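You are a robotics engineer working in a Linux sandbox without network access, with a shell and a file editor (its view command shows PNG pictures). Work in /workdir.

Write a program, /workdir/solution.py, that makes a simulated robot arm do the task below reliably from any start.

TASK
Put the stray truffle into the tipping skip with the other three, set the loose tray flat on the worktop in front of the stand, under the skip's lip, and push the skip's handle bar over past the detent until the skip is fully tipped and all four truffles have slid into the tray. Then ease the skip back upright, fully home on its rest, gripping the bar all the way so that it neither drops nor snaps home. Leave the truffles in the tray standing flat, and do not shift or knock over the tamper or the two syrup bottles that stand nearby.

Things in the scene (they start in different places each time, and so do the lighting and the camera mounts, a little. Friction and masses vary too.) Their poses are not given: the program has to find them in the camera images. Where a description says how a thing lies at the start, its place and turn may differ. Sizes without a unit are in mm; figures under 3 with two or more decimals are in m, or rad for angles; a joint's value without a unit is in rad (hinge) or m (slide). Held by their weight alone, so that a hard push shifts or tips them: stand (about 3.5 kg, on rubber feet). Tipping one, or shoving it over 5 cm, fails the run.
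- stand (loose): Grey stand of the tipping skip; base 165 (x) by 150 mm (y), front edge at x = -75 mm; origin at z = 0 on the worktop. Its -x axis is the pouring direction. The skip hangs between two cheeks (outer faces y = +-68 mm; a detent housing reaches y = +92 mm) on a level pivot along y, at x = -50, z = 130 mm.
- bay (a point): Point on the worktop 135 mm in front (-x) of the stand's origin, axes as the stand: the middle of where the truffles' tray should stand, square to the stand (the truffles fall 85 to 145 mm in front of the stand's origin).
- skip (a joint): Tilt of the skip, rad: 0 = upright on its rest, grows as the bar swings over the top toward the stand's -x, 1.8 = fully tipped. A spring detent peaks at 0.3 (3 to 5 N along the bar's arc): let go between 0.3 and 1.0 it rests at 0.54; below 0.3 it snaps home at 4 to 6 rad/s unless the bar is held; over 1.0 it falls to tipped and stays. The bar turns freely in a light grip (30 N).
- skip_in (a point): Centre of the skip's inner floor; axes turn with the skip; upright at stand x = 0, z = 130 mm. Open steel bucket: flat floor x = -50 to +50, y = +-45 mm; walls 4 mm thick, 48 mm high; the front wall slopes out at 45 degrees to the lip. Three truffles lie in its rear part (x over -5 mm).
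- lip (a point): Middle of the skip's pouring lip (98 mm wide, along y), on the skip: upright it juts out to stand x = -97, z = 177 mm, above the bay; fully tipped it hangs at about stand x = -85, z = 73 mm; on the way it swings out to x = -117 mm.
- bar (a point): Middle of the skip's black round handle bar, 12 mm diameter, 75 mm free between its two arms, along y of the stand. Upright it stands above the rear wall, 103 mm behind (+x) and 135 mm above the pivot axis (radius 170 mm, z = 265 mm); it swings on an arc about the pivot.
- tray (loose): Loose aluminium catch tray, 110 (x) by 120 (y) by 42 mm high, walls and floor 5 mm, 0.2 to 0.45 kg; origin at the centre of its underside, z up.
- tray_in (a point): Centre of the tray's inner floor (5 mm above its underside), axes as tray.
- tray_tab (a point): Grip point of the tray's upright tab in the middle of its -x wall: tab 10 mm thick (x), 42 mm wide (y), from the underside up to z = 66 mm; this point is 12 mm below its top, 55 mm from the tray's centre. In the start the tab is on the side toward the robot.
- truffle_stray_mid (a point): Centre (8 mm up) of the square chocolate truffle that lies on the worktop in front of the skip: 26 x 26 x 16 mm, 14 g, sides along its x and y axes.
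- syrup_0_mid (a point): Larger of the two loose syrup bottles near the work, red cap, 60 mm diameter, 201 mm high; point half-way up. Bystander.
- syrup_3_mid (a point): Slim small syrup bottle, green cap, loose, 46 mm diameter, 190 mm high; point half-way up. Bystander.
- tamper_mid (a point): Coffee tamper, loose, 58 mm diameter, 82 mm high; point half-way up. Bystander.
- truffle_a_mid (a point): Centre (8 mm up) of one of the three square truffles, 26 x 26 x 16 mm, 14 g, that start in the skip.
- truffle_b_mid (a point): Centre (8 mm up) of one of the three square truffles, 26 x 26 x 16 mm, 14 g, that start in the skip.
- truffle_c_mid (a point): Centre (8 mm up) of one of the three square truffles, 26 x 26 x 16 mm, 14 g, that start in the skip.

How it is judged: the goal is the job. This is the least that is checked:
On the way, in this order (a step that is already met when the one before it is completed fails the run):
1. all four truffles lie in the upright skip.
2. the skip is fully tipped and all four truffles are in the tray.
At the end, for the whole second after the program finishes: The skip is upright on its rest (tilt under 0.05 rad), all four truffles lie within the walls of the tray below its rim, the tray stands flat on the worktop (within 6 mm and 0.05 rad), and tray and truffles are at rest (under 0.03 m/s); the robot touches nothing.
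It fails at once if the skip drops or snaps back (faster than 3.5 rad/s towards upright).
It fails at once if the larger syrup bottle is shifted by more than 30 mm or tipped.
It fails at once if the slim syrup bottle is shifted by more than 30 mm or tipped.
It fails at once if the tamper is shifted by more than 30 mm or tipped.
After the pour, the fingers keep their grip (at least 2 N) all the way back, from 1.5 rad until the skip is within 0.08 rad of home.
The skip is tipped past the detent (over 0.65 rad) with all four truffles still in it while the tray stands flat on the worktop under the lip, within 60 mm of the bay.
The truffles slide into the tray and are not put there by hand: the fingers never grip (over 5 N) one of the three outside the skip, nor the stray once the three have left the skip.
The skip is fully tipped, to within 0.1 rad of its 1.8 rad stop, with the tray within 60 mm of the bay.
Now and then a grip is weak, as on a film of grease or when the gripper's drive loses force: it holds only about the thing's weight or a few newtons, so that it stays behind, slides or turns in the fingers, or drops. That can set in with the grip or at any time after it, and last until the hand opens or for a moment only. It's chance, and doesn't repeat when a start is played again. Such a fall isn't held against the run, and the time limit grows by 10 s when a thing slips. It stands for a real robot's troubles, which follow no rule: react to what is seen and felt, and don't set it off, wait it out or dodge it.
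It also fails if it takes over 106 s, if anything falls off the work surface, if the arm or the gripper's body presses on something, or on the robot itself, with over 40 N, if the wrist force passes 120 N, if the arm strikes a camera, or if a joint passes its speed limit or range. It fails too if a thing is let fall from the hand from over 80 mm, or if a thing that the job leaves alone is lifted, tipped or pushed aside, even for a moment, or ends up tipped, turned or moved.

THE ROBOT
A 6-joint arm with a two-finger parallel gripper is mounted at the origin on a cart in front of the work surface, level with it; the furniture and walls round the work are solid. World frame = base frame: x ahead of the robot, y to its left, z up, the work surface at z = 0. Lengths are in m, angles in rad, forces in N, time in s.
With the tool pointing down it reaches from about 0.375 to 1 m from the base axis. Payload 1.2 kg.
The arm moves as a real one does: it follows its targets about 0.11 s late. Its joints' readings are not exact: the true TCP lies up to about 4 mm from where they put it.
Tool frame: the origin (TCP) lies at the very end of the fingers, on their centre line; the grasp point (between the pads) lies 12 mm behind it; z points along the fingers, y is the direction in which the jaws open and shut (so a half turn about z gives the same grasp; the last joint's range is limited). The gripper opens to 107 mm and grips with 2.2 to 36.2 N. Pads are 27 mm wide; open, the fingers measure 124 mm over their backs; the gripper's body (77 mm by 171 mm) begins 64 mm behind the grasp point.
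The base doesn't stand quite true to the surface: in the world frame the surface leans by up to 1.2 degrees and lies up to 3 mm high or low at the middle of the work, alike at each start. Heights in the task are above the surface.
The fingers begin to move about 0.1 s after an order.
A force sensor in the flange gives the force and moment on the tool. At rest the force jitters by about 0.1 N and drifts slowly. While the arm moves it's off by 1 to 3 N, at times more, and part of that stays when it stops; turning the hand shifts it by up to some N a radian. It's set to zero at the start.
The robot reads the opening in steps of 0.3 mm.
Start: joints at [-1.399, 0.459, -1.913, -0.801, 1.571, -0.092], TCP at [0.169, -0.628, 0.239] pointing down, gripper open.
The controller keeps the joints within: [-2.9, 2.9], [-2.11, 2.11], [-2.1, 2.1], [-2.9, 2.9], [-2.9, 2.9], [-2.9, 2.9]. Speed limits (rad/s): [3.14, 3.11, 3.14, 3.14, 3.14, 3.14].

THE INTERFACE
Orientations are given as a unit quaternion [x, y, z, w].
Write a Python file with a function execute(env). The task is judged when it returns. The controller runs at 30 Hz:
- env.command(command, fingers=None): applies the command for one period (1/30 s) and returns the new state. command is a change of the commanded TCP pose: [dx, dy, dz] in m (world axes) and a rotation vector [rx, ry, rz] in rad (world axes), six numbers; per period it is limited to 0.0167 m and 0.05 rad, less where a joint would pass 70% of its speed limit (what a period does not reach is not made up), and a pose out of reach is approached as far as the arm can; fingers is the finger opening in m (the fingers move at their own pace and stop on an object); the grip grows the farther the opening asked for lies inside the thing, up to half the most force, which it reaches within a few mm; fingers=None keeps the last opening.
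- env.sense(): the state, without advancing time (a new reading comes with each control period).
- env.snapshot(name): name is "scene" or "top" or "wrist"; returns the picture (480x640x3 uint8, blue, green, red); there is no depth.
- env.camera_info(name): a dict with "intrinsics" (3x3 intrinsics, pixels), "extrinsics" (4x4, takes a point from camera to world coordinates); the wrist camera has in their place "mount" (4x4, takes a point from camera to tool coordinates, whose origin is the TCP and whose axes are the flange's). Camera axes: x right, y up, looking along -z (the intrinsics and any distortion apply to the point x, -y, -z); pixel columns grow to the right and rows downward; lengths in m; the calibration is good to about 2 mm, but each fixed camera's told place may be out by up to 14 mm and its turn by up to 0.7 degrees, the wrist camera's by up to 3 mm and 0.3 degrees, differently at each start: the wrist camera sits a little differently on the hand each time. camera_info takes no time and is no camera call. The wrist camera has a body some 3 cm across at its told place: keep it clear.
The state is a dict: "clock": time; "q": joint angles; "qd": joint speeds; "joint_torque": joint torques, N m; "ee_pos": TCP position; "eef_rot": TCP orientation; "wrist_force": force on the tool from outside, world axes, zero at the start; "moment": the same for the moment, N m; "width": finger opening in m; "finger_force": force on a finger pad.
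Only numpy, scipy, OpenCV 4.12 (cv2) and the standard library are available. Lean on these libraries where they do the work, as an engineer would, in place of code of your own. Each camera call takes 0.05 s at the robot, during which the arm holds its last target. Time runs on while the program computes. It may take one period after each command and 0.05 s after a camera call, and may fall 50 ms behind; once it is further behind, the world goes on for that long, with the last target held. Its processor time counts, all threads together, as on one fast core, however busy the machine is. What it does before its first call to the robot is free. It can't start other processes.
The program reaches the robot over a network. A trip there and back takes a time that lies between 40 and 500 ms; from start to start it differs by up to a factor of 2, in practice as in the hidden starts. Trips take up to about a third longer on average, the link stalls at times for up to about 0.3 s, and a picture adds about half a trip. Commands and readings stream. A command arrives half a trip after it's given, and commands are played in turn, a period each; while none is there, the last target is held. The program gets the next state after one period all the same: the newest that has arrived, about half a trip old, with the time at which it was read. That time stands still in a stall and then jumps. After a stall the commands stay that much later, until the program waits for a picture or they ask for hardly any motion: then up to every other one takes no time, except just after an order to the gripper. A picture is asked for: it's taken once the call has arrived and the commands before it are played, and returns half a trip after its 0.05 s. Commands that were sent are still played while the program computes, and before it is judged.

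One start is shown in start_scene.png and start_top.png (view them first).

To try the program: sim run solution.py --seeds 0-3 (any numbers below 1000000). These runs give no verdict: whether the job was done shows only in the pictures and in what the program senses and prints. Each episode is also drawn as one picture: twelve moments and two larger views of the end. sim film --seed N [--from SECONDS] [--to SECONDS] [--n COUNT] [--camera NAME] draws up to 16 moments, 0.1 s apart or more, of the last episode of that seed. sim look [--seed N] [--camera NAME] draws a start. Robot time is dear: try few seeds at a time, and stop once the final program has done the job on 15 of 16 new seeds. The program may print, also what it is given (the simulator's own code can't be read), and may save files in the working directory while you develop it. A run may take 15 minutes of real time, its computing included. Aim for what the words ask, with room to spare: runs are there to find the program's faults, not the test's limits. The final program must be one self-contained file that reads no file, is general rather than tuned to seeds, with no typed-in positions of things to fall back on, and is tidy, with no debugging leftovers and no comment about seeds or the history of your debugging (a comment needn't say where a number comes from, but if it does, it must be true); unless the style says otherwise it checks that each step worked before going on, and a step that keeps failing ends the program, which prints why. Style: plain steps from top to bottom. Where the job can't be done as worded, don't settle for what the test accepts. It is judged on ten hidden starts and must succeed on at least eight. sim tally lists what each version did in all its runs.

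View /workdir/start_scene.png

View /workdir/start_top.png

```bash
cd /workdir; ls -la; sim --help; sim run --help; sim look --help; sim film --help; nproc; python3 -V
```

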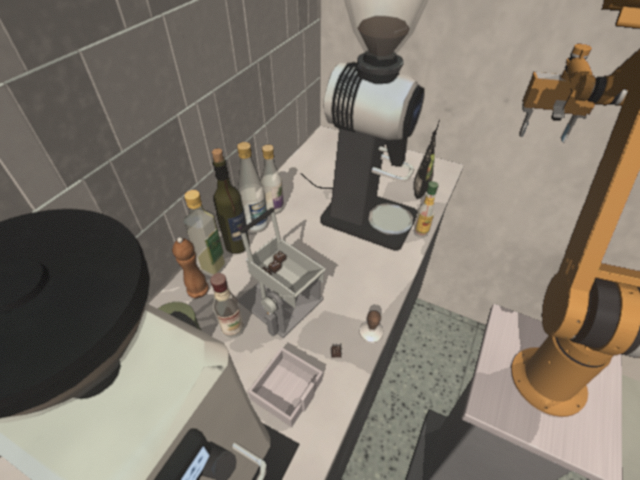

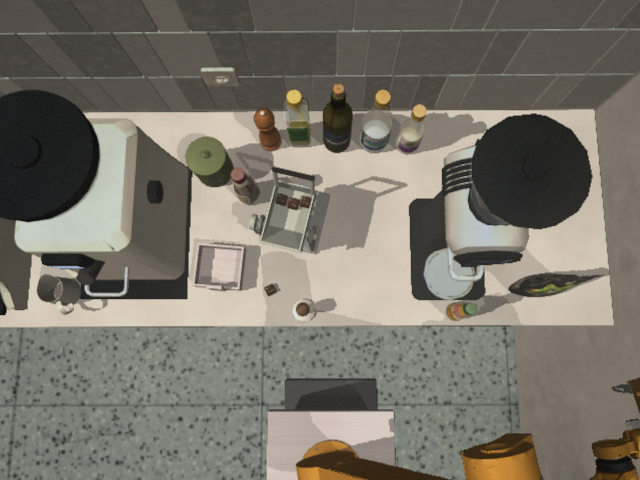

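```text
total 868
drwxr-xr-x  3 agent agent   4096 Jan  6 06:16 .
drwxr-xr-x 23 root  root    4096 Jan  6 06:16 ..
drwxr-xr-x  2 agent agent   4096 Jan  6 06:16 pics
-rw-r--r--  1 agent agent 418070 Jan  1  1970 start_scene.png
-rw-r--r--  1 agent agent 452683 Jan  1  1970 start_top.png
usage: sim [-h] {run,look,film,tally} ...

positional arguments:
  {run,look,film,tally}

options:
  -h, --help            show this help message and exit
usage: sim run [-h] [--seeds SEEDS] [--film] program

positional arguments:
  program

options:
  -h, --help     show this help message and exit
  --seeds SEEDS
  --film
usage: sim look [-h] [--seed SEED] [--camera CAMERA]

options:
  -h, --help       show this help message and exit
  --seed SEED
  --camera CAMERA
usage: sim film [-h] [--seed SEED] [--from START] [--to STOP] [--n N]
                [--camera CAMERA]

options:
  -h, --help       show this help message and exit
  --seed SEED
  --from START
  --to STOP
  --n N
  --camera CAMERA
4
Python 3.13.15
```

```bash
cd /workdir; for s in 0 1 2 3 4 5; do sim look --seed $s --camera top; done; sim look --seed 0 --camera wrist; sim look --seed 1; ls pics; sim tally
```

```text
picture: /workdir/pics/look_1.png
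picture: /workdir/pics/look_2.png
picture: /workdir/pics/look_3.png
picture: /workdir/pics/look_4.png
picture: /workdir/pics/look_5.png
picture: /workdir/pics/look_6.png
picture: /workdir/pics/look_7.png
picture: /workdir/pics/look_8.png
look_1.png
look_2.png
look_3.png
look_4.png
look_5.png
look_6.png
look_7.png
look_8.png
no runs yet
```

```bash
cd /workdir; python3 -c "
import cv2,numpy as np
I=[cv2.imread(f'pics/look_{i}.png') for i in range(1,9)]
print([i.shape for i in I])
cv2.imwrite('m.png',np.vstack([np.hstack(I[0:3]),np.hstack(I[3:6])]))
cv2.imwrite('m2.png',np.hstack(I[6:8]))
"; pip list 2>/dev/null
```

View /workdir/m.png

View /workdir/m2.png

```text
[(480, 640, 3), (480, 640, 3), (480, 640, 3), (480, 640, 3), (480, 640, 3), (480, 640, 3), (480, 640, 3), (480, 640, 3)]
```

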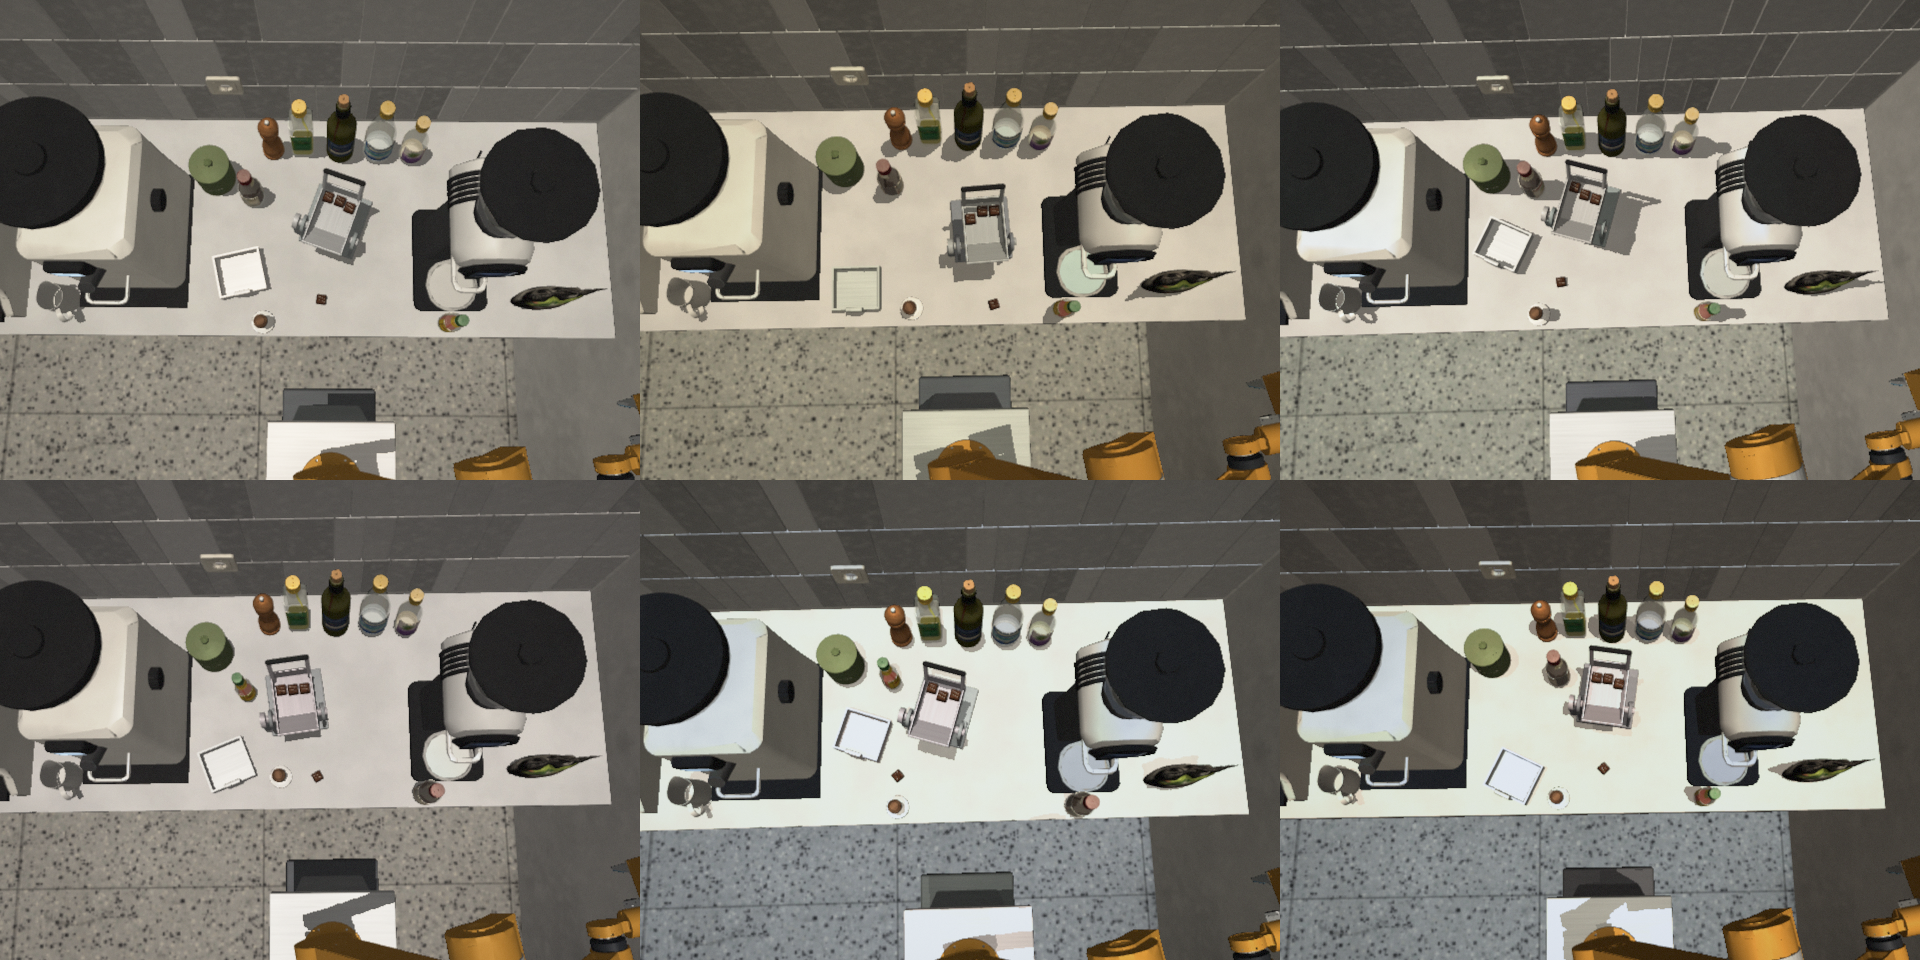

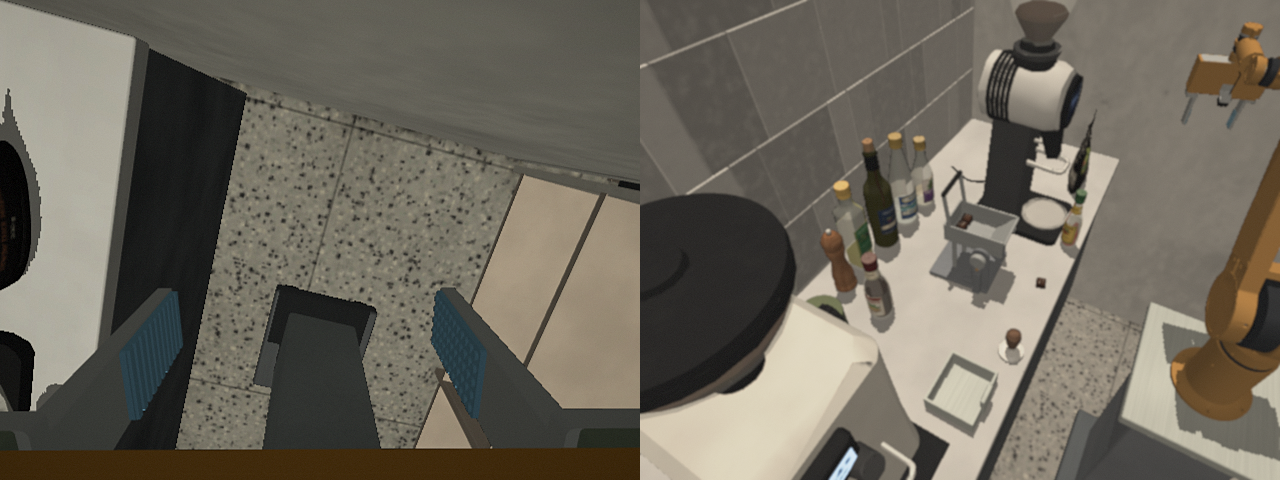

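```bash
cd /workdir; mkdir -p d; cat > p0.py <<'E'
import numpy as np, pickle, time
def execute(env):
    np.set_printoptions(precision=4,suppress=True)
    s=env.sense(); print(s)
    D={}
    for n in ('scene','top','wrist'):
        ci=env.camera_info(n); print(n,ci)
        D[n]=(env.snapshot(n),ci); print(env.sense()['clock'])
    L=[]
    for k in range(6):
        for i in range(20):
            c=np.zeros(6); c[[2,1,0,3,4,5][k]]=[.008,.006,-.003,.02,.02,.03][k] if i<12 else 0
            L.append(env.command(c))
    for i in range(15): L.append(env.command(np.zeros(6)))
    pickle.dump((D,L),open('/workdir/d/p0.pkl','wb'))
E
sim run p0.py --seeds 0
```

```text
seed 0: ran (6.82 s)
  peaks (forces smoothed over 0.04 s; joint_speed as a share of its limit): {'wrist_N': 1.66, 'joint_speed': 0.28}
  printed:
    {'clock': 0.0, 'q': array([-1.3994,  0.4585, -1.9129, -0.8   ,  1.5708, -0.0924]), 'qd': array([ 0.0012, -0.001 , -0.0026, -0.002 , -0.0025, -0.0003]), 'joint_torque': array([ -0.2219, -22.7247,   9.065 ,  -2.0018,  -0.0158,   0.0166]), 'ee_pos': array([ 0.1695, -0.6274,  0.2384]), 'eef_rot': array([ 0.794 , -0.608 , -0.0002, -0.0002]), 'wrist_force': array([0., 0., 0.]), 'moment': array([-0.0001, -0.0008,  0.0005]), 'finger_force': 0.0, 'width': 0.106774}
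    scene {'intrinsics': array([[401.699 ,   0.    , 320.3359],
           [  0.    , 401.699 , 238.6998],
           [  0.    ,   0.    ,   1.    ]]), 'extrinsics': array([[-0.9091,  0.2905, -0.2985,  0.277 ],
           [-0.4155, -0.6823,  0.6015,  0.5345],
           [-0.0289,  0.6709,  0.741 ,  0.8524],
           [ 0.    ,  0.    ,  0.    ,  1.    ]])}
    0.2
    top {'intrinsics': array([[560.343 ,   0.    , 326.2126],
           [  0.    , 560.343 , 236.8582],
           [  0.    ,   0.    ,   1.    ]]), 'extrinsics': array([[-0.0031,  0.9817, -0.1904,  0.3429],
           [-0.9999, -0.0059, -0.0142, -0.0076],
           [-0.0151,  0.1903,  0.9816,  1.4645],
           [ 0.    ,  0.    ,  0.    ,  1.    ]])}
    0.5417
    wrist {'intrinsics': array([[406.165 ,   0.    , 315.7344],
           [  0.    , 406.165 , 238.9099],
           [  0.    ,   0.    ,   1.    ]]), 'mount': array([[ 0.0004,  0.9587,  0.2843,  0.0799],
           [ 1.    , -0.0004, -0.    ,  0.0046],
           [ 0.0001,  0.2843, -0.9587, -0.1567],
           [ 0.    ,  0.    ,  0.    ,  1.    ]])}
    0.85
seed 0 drawn, picture: /workdir/pics/film_1_0.png
1 run
```

View /workdir/pics/film_1_0.png

```bash
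cd /workdir; python3 -c "
import pickle,numpy as np
np.set_printoptions(precision=4,suppress=True,linewidth=200)
D,L=pickle.load(open('d/p0.pkl','rb'))
for s in L[:40]+L[40::5]: print(s['clock'],s['q'],s['ee_pos'],s['eef_rot'],s['wrist_force'])
"
```

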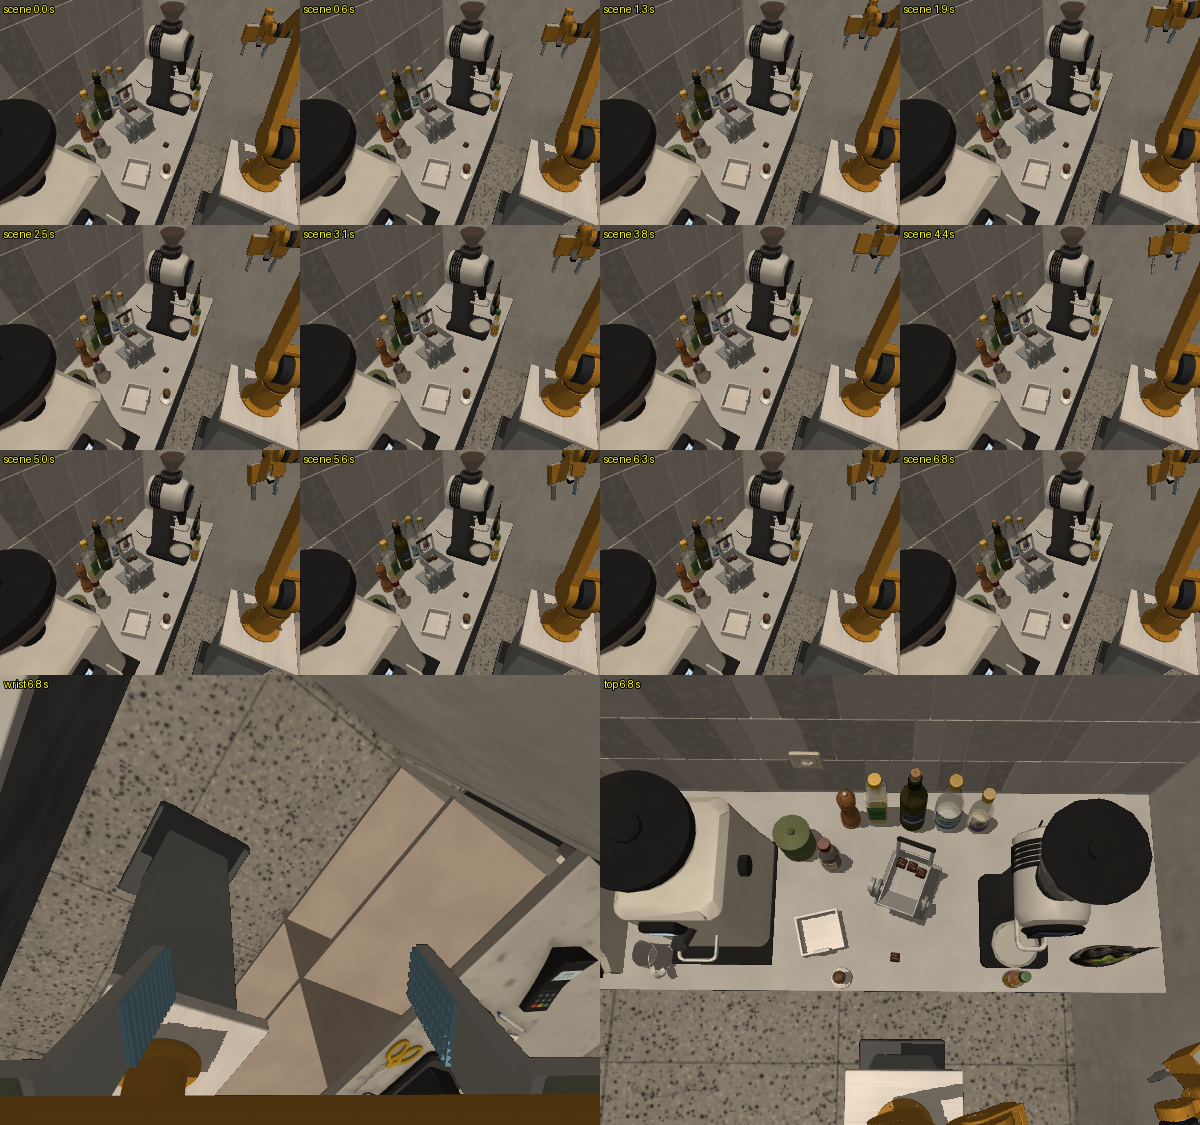

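```text
0.8833 [-1.3994  0.4585 -1.9129 -0.8     1.5708 -0.0924] [ 0.1695 -0.6274  0.2384] [ 0.794  -0.608  -0.0002 -0.0002] [-0.0639 -0.053   0.0381]
0.9 [-1.3994  0.4585 -1.9129 -0.8     1.5708 -0.0924] [ 0.1695 -0.6274  0.2384] [ 0.794  -0.608  -0.0002 -0.0002] [ 0.0046 -0.0224  0.1372]
0.9417 [-1.3994  0.4585 -1.9129 -0.8     1.5708 -0.0924] [ 0.1695 -0.6274  0.2384] [ 0.794  -0.608  -0.0002 -0.0002] [-0.0918 -0.3659  0.0528]
0.9833 [-1.3994  0.4585 -1.9129 -0.8     1.5708 -0.0924] [ 0.1695 -0.6274  0.2384] [ 0.794  -0.608  -0.0002 -0.0002] [ 0.0197 -0.0575  0.0338]
1.0083 [-1.3994  0.4585 -1.9129 -0.8     1.5708 -0.0924] [ 0.1695 -0.6274  0.2384] [ 0.794  -0.608  -0.0002 -0.0002] [ 0.0696 -0.0818 -0.1377]
1.05 [-1.3994  0.4582 -1.9124 -0.7985  1.5708 -0.0924] [ 0.1694 -0.6273  0.2386] [ 0.794  -0.608  -0.0005 -0.0005] [-0.0864 -0.2999 -0.9146]
1.0667 [-1.3994  0.4574 -1.9116 -0.7956  1.5708 -0.0924] [ 0.1694 -0.6271  0.239 ] [ 0.794  -0.608  -0.001  -0.0009] [-0.0231  0.1813 -1.0328]
1.1083 [-1.3994  0.4528 -1.9073 -0.783   1.5708 -0.0924] [ 0.1693 -0.6266  0.2418] [ 0.794  -0.608  -0.0023 -0.0022] [ 0.0305  0.3521 -2.5408]
1.1333 [-1.3994  0.4481 -1.9031 -0.7726  1.5708 -0.0924] [ 0.1693 -0.6264  0.2451] [ 0.794  -0.608  -0.0028 -0.0026] [ 0.1291  0.7524 -2.4423]
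1.1667 [-1.3994  0.4396 -1.896  -0.7569  1.5708 -0.0924] [ 0.1693 -0.6266  0.2512] [ 0.794  -0.608  -0.0029 -0.0027] [-0.1025  0.263  -1.888 ]
1.2083 [-1.3994  0.4273 -1.8862 -0.7381  1.5708 -0.0924] [ 0.1694 -0.6272  0.2605] [ 0.794  -0.608  -0.0017 -0.0016] [ 0.5047  0.5333 -0.8679]
1.2417 [-1.3994  0.4174 -1.8781 -0.7222  1.5708 -0.0924] [ 0.1695 -0.6276  0.268 ] [ 0.794  -0.608  -0.0009 -0.0008] [-0.7943  0.46   -0.584 ]
1.2667 [-1.3994  0.4098 -1.8717 -0.709   1.5708 -0.0924] [ 0.1695 -0.6276  0.2736] [ 0.794  -0.608  -0.0006 -0.0006] [-0.3462  0.2488 -0.5436]
1.2917 [-1.3994  0.4023 -1.8649 -0.695   1.5708 -0.0924] [ 0.1695 -0.6276  0.2794] [ 0.794  -0.608  -0.0005 -0.0005] [-1.0792 -0.4315 -0.6288]
1.3417 [-1.3994  0.3872 -1.8503 -0.666   1.5708 -0.0924] [ 0.1695 -0.6276  0.2912] [ 0.794  -0.608  -0.0003 -0.0003] [-0.4508  0.1848 -1.4624]
1.3667 [-1.3994  0.3798 -1.8426 -0.6511  1.5708 -0.0924] [ 0.1695 -0.6276  0.2972] [ 0.794  -0.608  -0.0002 -0.0002] [-0.463   1.588  -1.2614]
1.4083 [-1.3994  0.3677 -1.8291 -0.6261  1.5708 -0.0924] [ 0.1695 -0.6277  0.3074] [ 0.794 -0.608  0.     0.   ] [-0.1593  1.0771 -0.9467]
1.425 [-1.3994  0.363  -1.8236 -0.6161  1.5708 -0.0924] [ 0.1695 -0.6277  0.3115] [ 0.794  -0.608   0.0001  0.0001] [ 0.0023  0.1322 -1.3494]
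1.475 [-1.3994  0.3494 -1.8072 -0.5878  1.5708 -0.0924] [ 0.1695 -0.6279  0.3235] [ 0.794  -0.608   0.0007  0.0006] [-0.4233  0.3679  0.2655]
1.5083 [-1.3994  0.3422 -1.7989 -0.5758  1.5708 -0.0924] [ 0.1696 -0.6284  0.3303] [ 0.794  -0.608   0.002   0.0018] [0.422  0.4345 0.8519]
1.5333 [-1.3994  0.3384 -1.7948 -0.5702  1.5708 -0.0924] [ 0.1697 -0.6286  0.3339] [ 0.794  -0.608   0.0029  0.0027] [-0.9067  0.262   1.3133]
1.5833 [-1.3994  0.3346 -1.7912 -0.5633  1.5708 -0.0924] [ 0.1696 -0.6284  0.3369] [ 0.794  -0.608   0.0031  0.0028] [-0.1698  0.4766  0.7625]
1.6083 [-1.3994  0.3343 -1.7908 -0.5611  1.5708 -0.0924] [ 0.1696 -0.628   0.3369] [ 0.794  -0.608   0.0025  0.0023] [-0.1147  0.5718  0.1829]
1.6333 [-1.3994  0.3346 -1.7909 -0.5594  1.5708 -0.0924] [ 0.1695 -0.6277  0.3365] [ 0.794  -0.608   0.0018  0.0016] [-0.0474  0.2825 -0.3984]
1.675 [-1.3994  0.3355 -1.7908 -0.558   1.5708 -0.0924] [ 0.1695 -0.6274  0.3357] [ 0.794  -0.608   0.0009  0.0008] [-0.1487  0.3793 -0.6179]
1.7083 [-1.3994  0.3363 -1.7908 -0.5575  1.5708 -0.0924] [ 0.1695 -0.6274  0.3351] [ 0.794  -0.608   0.0004  0.0004] [-0.0493  0.2918 -0.4101]
1.75 [-1.3994  0.3367 -1.7922 -0.5577  1.5708 -0.0924] [ 0.1694 -0.6269  0.3342] [ 0.794  -0.608  -0.0001 -0.0001] [ 0.2882 -0.4542 -0.3174]
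1.775 [-1.3992  0.3357 -1.7959 -0.559   1.5708 -0.0918] [ 0.1693 -0.6255  0.3333] [ 0.7939 -0.6081 -0.0006 -0.0006] [-0.0799 -0.8715 -0.2958]
1.8083 [-1.3985  0.3319 -1.8049 -0.5621  1.5708 -0.0908] [ 0.1691 -0.6221  0.332 ] [ 0.7937 -0.6082 -0.0014 -0.0013] [-0.1138 -1.2984 -0.5772]
1.8417 [-1.3974  0.3254 -1.817  -0.5656  1.5708 -0.0895] [ 0.169  -0.6172  0.3309] [ 0.7937 -0.6083 -0.0022 -0.002 ] [-0.3676 -0.8197 -0.7747]
1.875 [-1.3959  0.3169 -1.8307 -0.5696  1.5708 -0.0881] [ 0.1689 -0.6115  0.3305] [ 0.7937 -0.6083 -0.0026 -0.0024] [-0.052  -0.313  -0.8568]
1.8917 [-1.3951  0.3122 -1.8376 -0.5717  1.5708 -0.0873] [ 0.1689 -0.6086  0.3305] [ 0.7937 -0.6083 -0.0027 -0.0025] [ 0.612  -0.1021 -0.4614]
1.95 [-1.3921  0.2943 -1.8622 -0.5796  1.5708 -0.0845] [ 0.169  -0.5983  0.3314] [ 0.7938 -0.6082 -0.0023 -0.0021] [ 0.756   0.1515 -0.6319]
1.9833 [-1.3903  0.2838 -1.8762 -0.5841  1.5708 -0.0828] [ 0.1691 -0.5923  0.332 ] [ 0.7938 -0.6082 -0.0019 -0.0017] [ 0.1112 -0.3619 -0.3074]
2.0083 [-1.3889  0.276  -1.8867 -0.5874  1.5708 -0.0815] [ 0.1691 -0.5878  0.3323] [ 0.7938 -0.6081 -0.0017 -0.0015] [-0.2108 -0.3974 -0.1264]
2.05 [-1.3866  0.2632 -1.9041 -0.5926  1.5708 -0.0792] [ 0.1691 -0.5803  0.3327] [ 0.7938 -0.6081 -0.0014 -0.0013] [ 0.6913 -0.2767 -0.1712]
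2.0833 [-1.3847  0.2532 -1.918  -0.5967  1.5708 -0.0774] [ 0.1691 -0.5743  0.3329] [ 0.7939 -0.6081 -0.0014 -0.0012] [-0.4782 -0.3891 -0.1616]
2.1083 [-1.3833  0.2457 -1.9283 -0.5996  1.5708 -0.076 ] [ 0.1691 -0.5698  0.333 ] [ 0.7939 -0.6081 -0.0013 -0.0012] [-0.2148  0.0876 -0.4108]
2.1417 [-1.3814  0.2361 -1.9412 -0.6029  1.5708 -0.0743] [ 0.1691 -0.564   0.3331] [ 0.7939 -0.608  -0.0014 -0.0012] [-0.3899  1.4595 -0.6946]
2.175 [-1.38    0.2283 -1.9508 -0.6051  1.5708 -0.0731] [ 0.1692 -0.5596  0.3336] [ 0.794  -0.6079 -0.0012 -0.0011] [-0.6594  1.3867 -0.6805]
2.2 [-1.3792  0.2241 -1.9552 -0.6063  1.5708 -0.0725] [ 0.1692 -0.5576  0.3341] [ 0.7941 -0.6078 -0.0008 -0.0008] [-0.8123  1.2049 -0.2427]
2.3833 [-1.3783  0.2203 -1.9599 -0.6095  1.5708 -0.0713] [ 0.1694 -0.5559  0.3347] [ 0.794 -0.608  0.     0.   ] [-0.756  -0.2072 -0.7712]
2.55 [-1.3921  0.2186 -1.9664 -0.6113  1.5708 -0.0863] [ 0.1613 -0.5556  0.3329] [ 0.7943 -0.6075 -0.0011 -0.001 ] [ 0.4081  0.0003 -0.4298]
2.6917 [-1.4148  0.2114 -1.9744 -0.6135  1.5708 -0.1077] [ 0.1481 -0.5557  0.3337] [ 0.7939 -0.608  -0.0005 -0.0005] [-0.2345  0.0407 -0.4563]
2.8833 [-1.4395  0.2039 -1.9823 -0.6155  1.5708 -0.1307] [ 0.1338 -0.5556  0.3346] [ 0.7934 -0.6087  0.      0.    ] [-0.1802 -0.184  -0.209 ]
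3.0417 [-1.4407  0.2035 -1.9827 -0.6157  1.5708 -0.133 ] [ 0.1332 -0.5556  0.3346] [ 0.7938 -0.6082  0.0001  0.0001] [ 0.4599  0.3252 -0.2983]
3.2 [-1.4419  0.2108 -1.9479 -0.5392  1.577  -0.1359] [ 0.1337 -0.5544  0.3352] [ 0.794  -0.6075 -0.015  -0.0195] [-0.2939 -0.0658  0.1642]
3.375 [-1.4465  0.2373 -1.8708 -0.3887  1.5891 -0.1418] [ 0.1338 -0.5552  0.3353] [ 0.792  -0.6059 -0.0455 -0.0593] [-0.5128 -0.1468  0.6677]
3.5417 [-1.4502  0.2639 -1.8101 -0.2765  1.5976 -0.1468] [ 0.1337 -0.5563  0.3345] [ 0.789  -0.6038 -0.0693 -0.0903] [-0.2693  0.0507  1.0172]
3.7083 [-1.4506  0.2665 -1.8047 -0.262   1.599  -0.1474] [ 0.1336 -0.5552  0.3339] [ 0.7884 -0.6034 -0.0729 -0.095 ] [-0.2859  0.053   0.9639]
3.8583 [-1.4375  0.2678 -1.7972 -0.2516  1.5581 -0.1214] [ 0.1322 -0.5553  0.3353] [ 0.7858 -0.6065 -0.0905 -0.0806] [-0.4377 -0.1786  1.706 ]
4.0417 [-1.4012  0.278  -1.7801 -0.2251  1.4665 -0.0612] [ 0.1329 -0.5552  0.3355] [ 0.7803 -0.6095 -0.1317 -0.0487] [-0.2188  0.5169  1.495 ]
4.2083 [-1.3743  0.2884 -1.7667 -0.2012  1.4005 -0.0164] [ 0.134  -0.5552  0.335 ] [ 0.7752 -0.6101 -0.1619 -0.0254] [0.5119 0.3205 1.0235]
4.3667 [-1.372   0.2898 -1.7652 -0.198   1.3913 -0.0101] [ 0.1334 -0.5553  0.3349] [ 0.774  -0.6107 -0.166  -0.0222] [-0.1705  0.1553  0.5593]
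4.5417 [-1.3654  0.2879 -1.7757 -0.219   1.3698 -0.0832] [ 0.1327 -0.5562  0.3342] [ 0.7981 -0.5785 -0.1676 -0.0156] [-0.4707  0.6357  1.1323]
4.7083 [-1.3524  0.2792 -1.801  -0.2639  1.3361 -0.214 ] [ 0.1329 -0.556   0.3341] [ 0.838  -0.5191 -0.1682 -0.0035] [-1.685   0.0017  1.8741]
4.8667 [-1.3428  0.271  -1.824  -0.3042  1.3121 -0.3181] [ 0.1332 -0.5554  0.3343] [ 0.866  -0.4708 -0.1681  0.0061] [-2.5412 -0.013   1.1435]
5.05 [-1.3416  0.2699 -1.8268 -0.3109  1.3082 -0.3353] [ 0.1332 -0.5558  0.3346] [ 0.8703 -0.463  -0.1679  0.0079] [-2.9947  0.1565  1.003 ]
5.2 [-1.3414  0.2699 -1.8273 -0.3115  1.308  -0.3362] [ 0.1332 -0.5557  0.3344] [ 0.8705 -0.4625 -0.168   0.0079] [-3.1168  0.009   0.8285]
```

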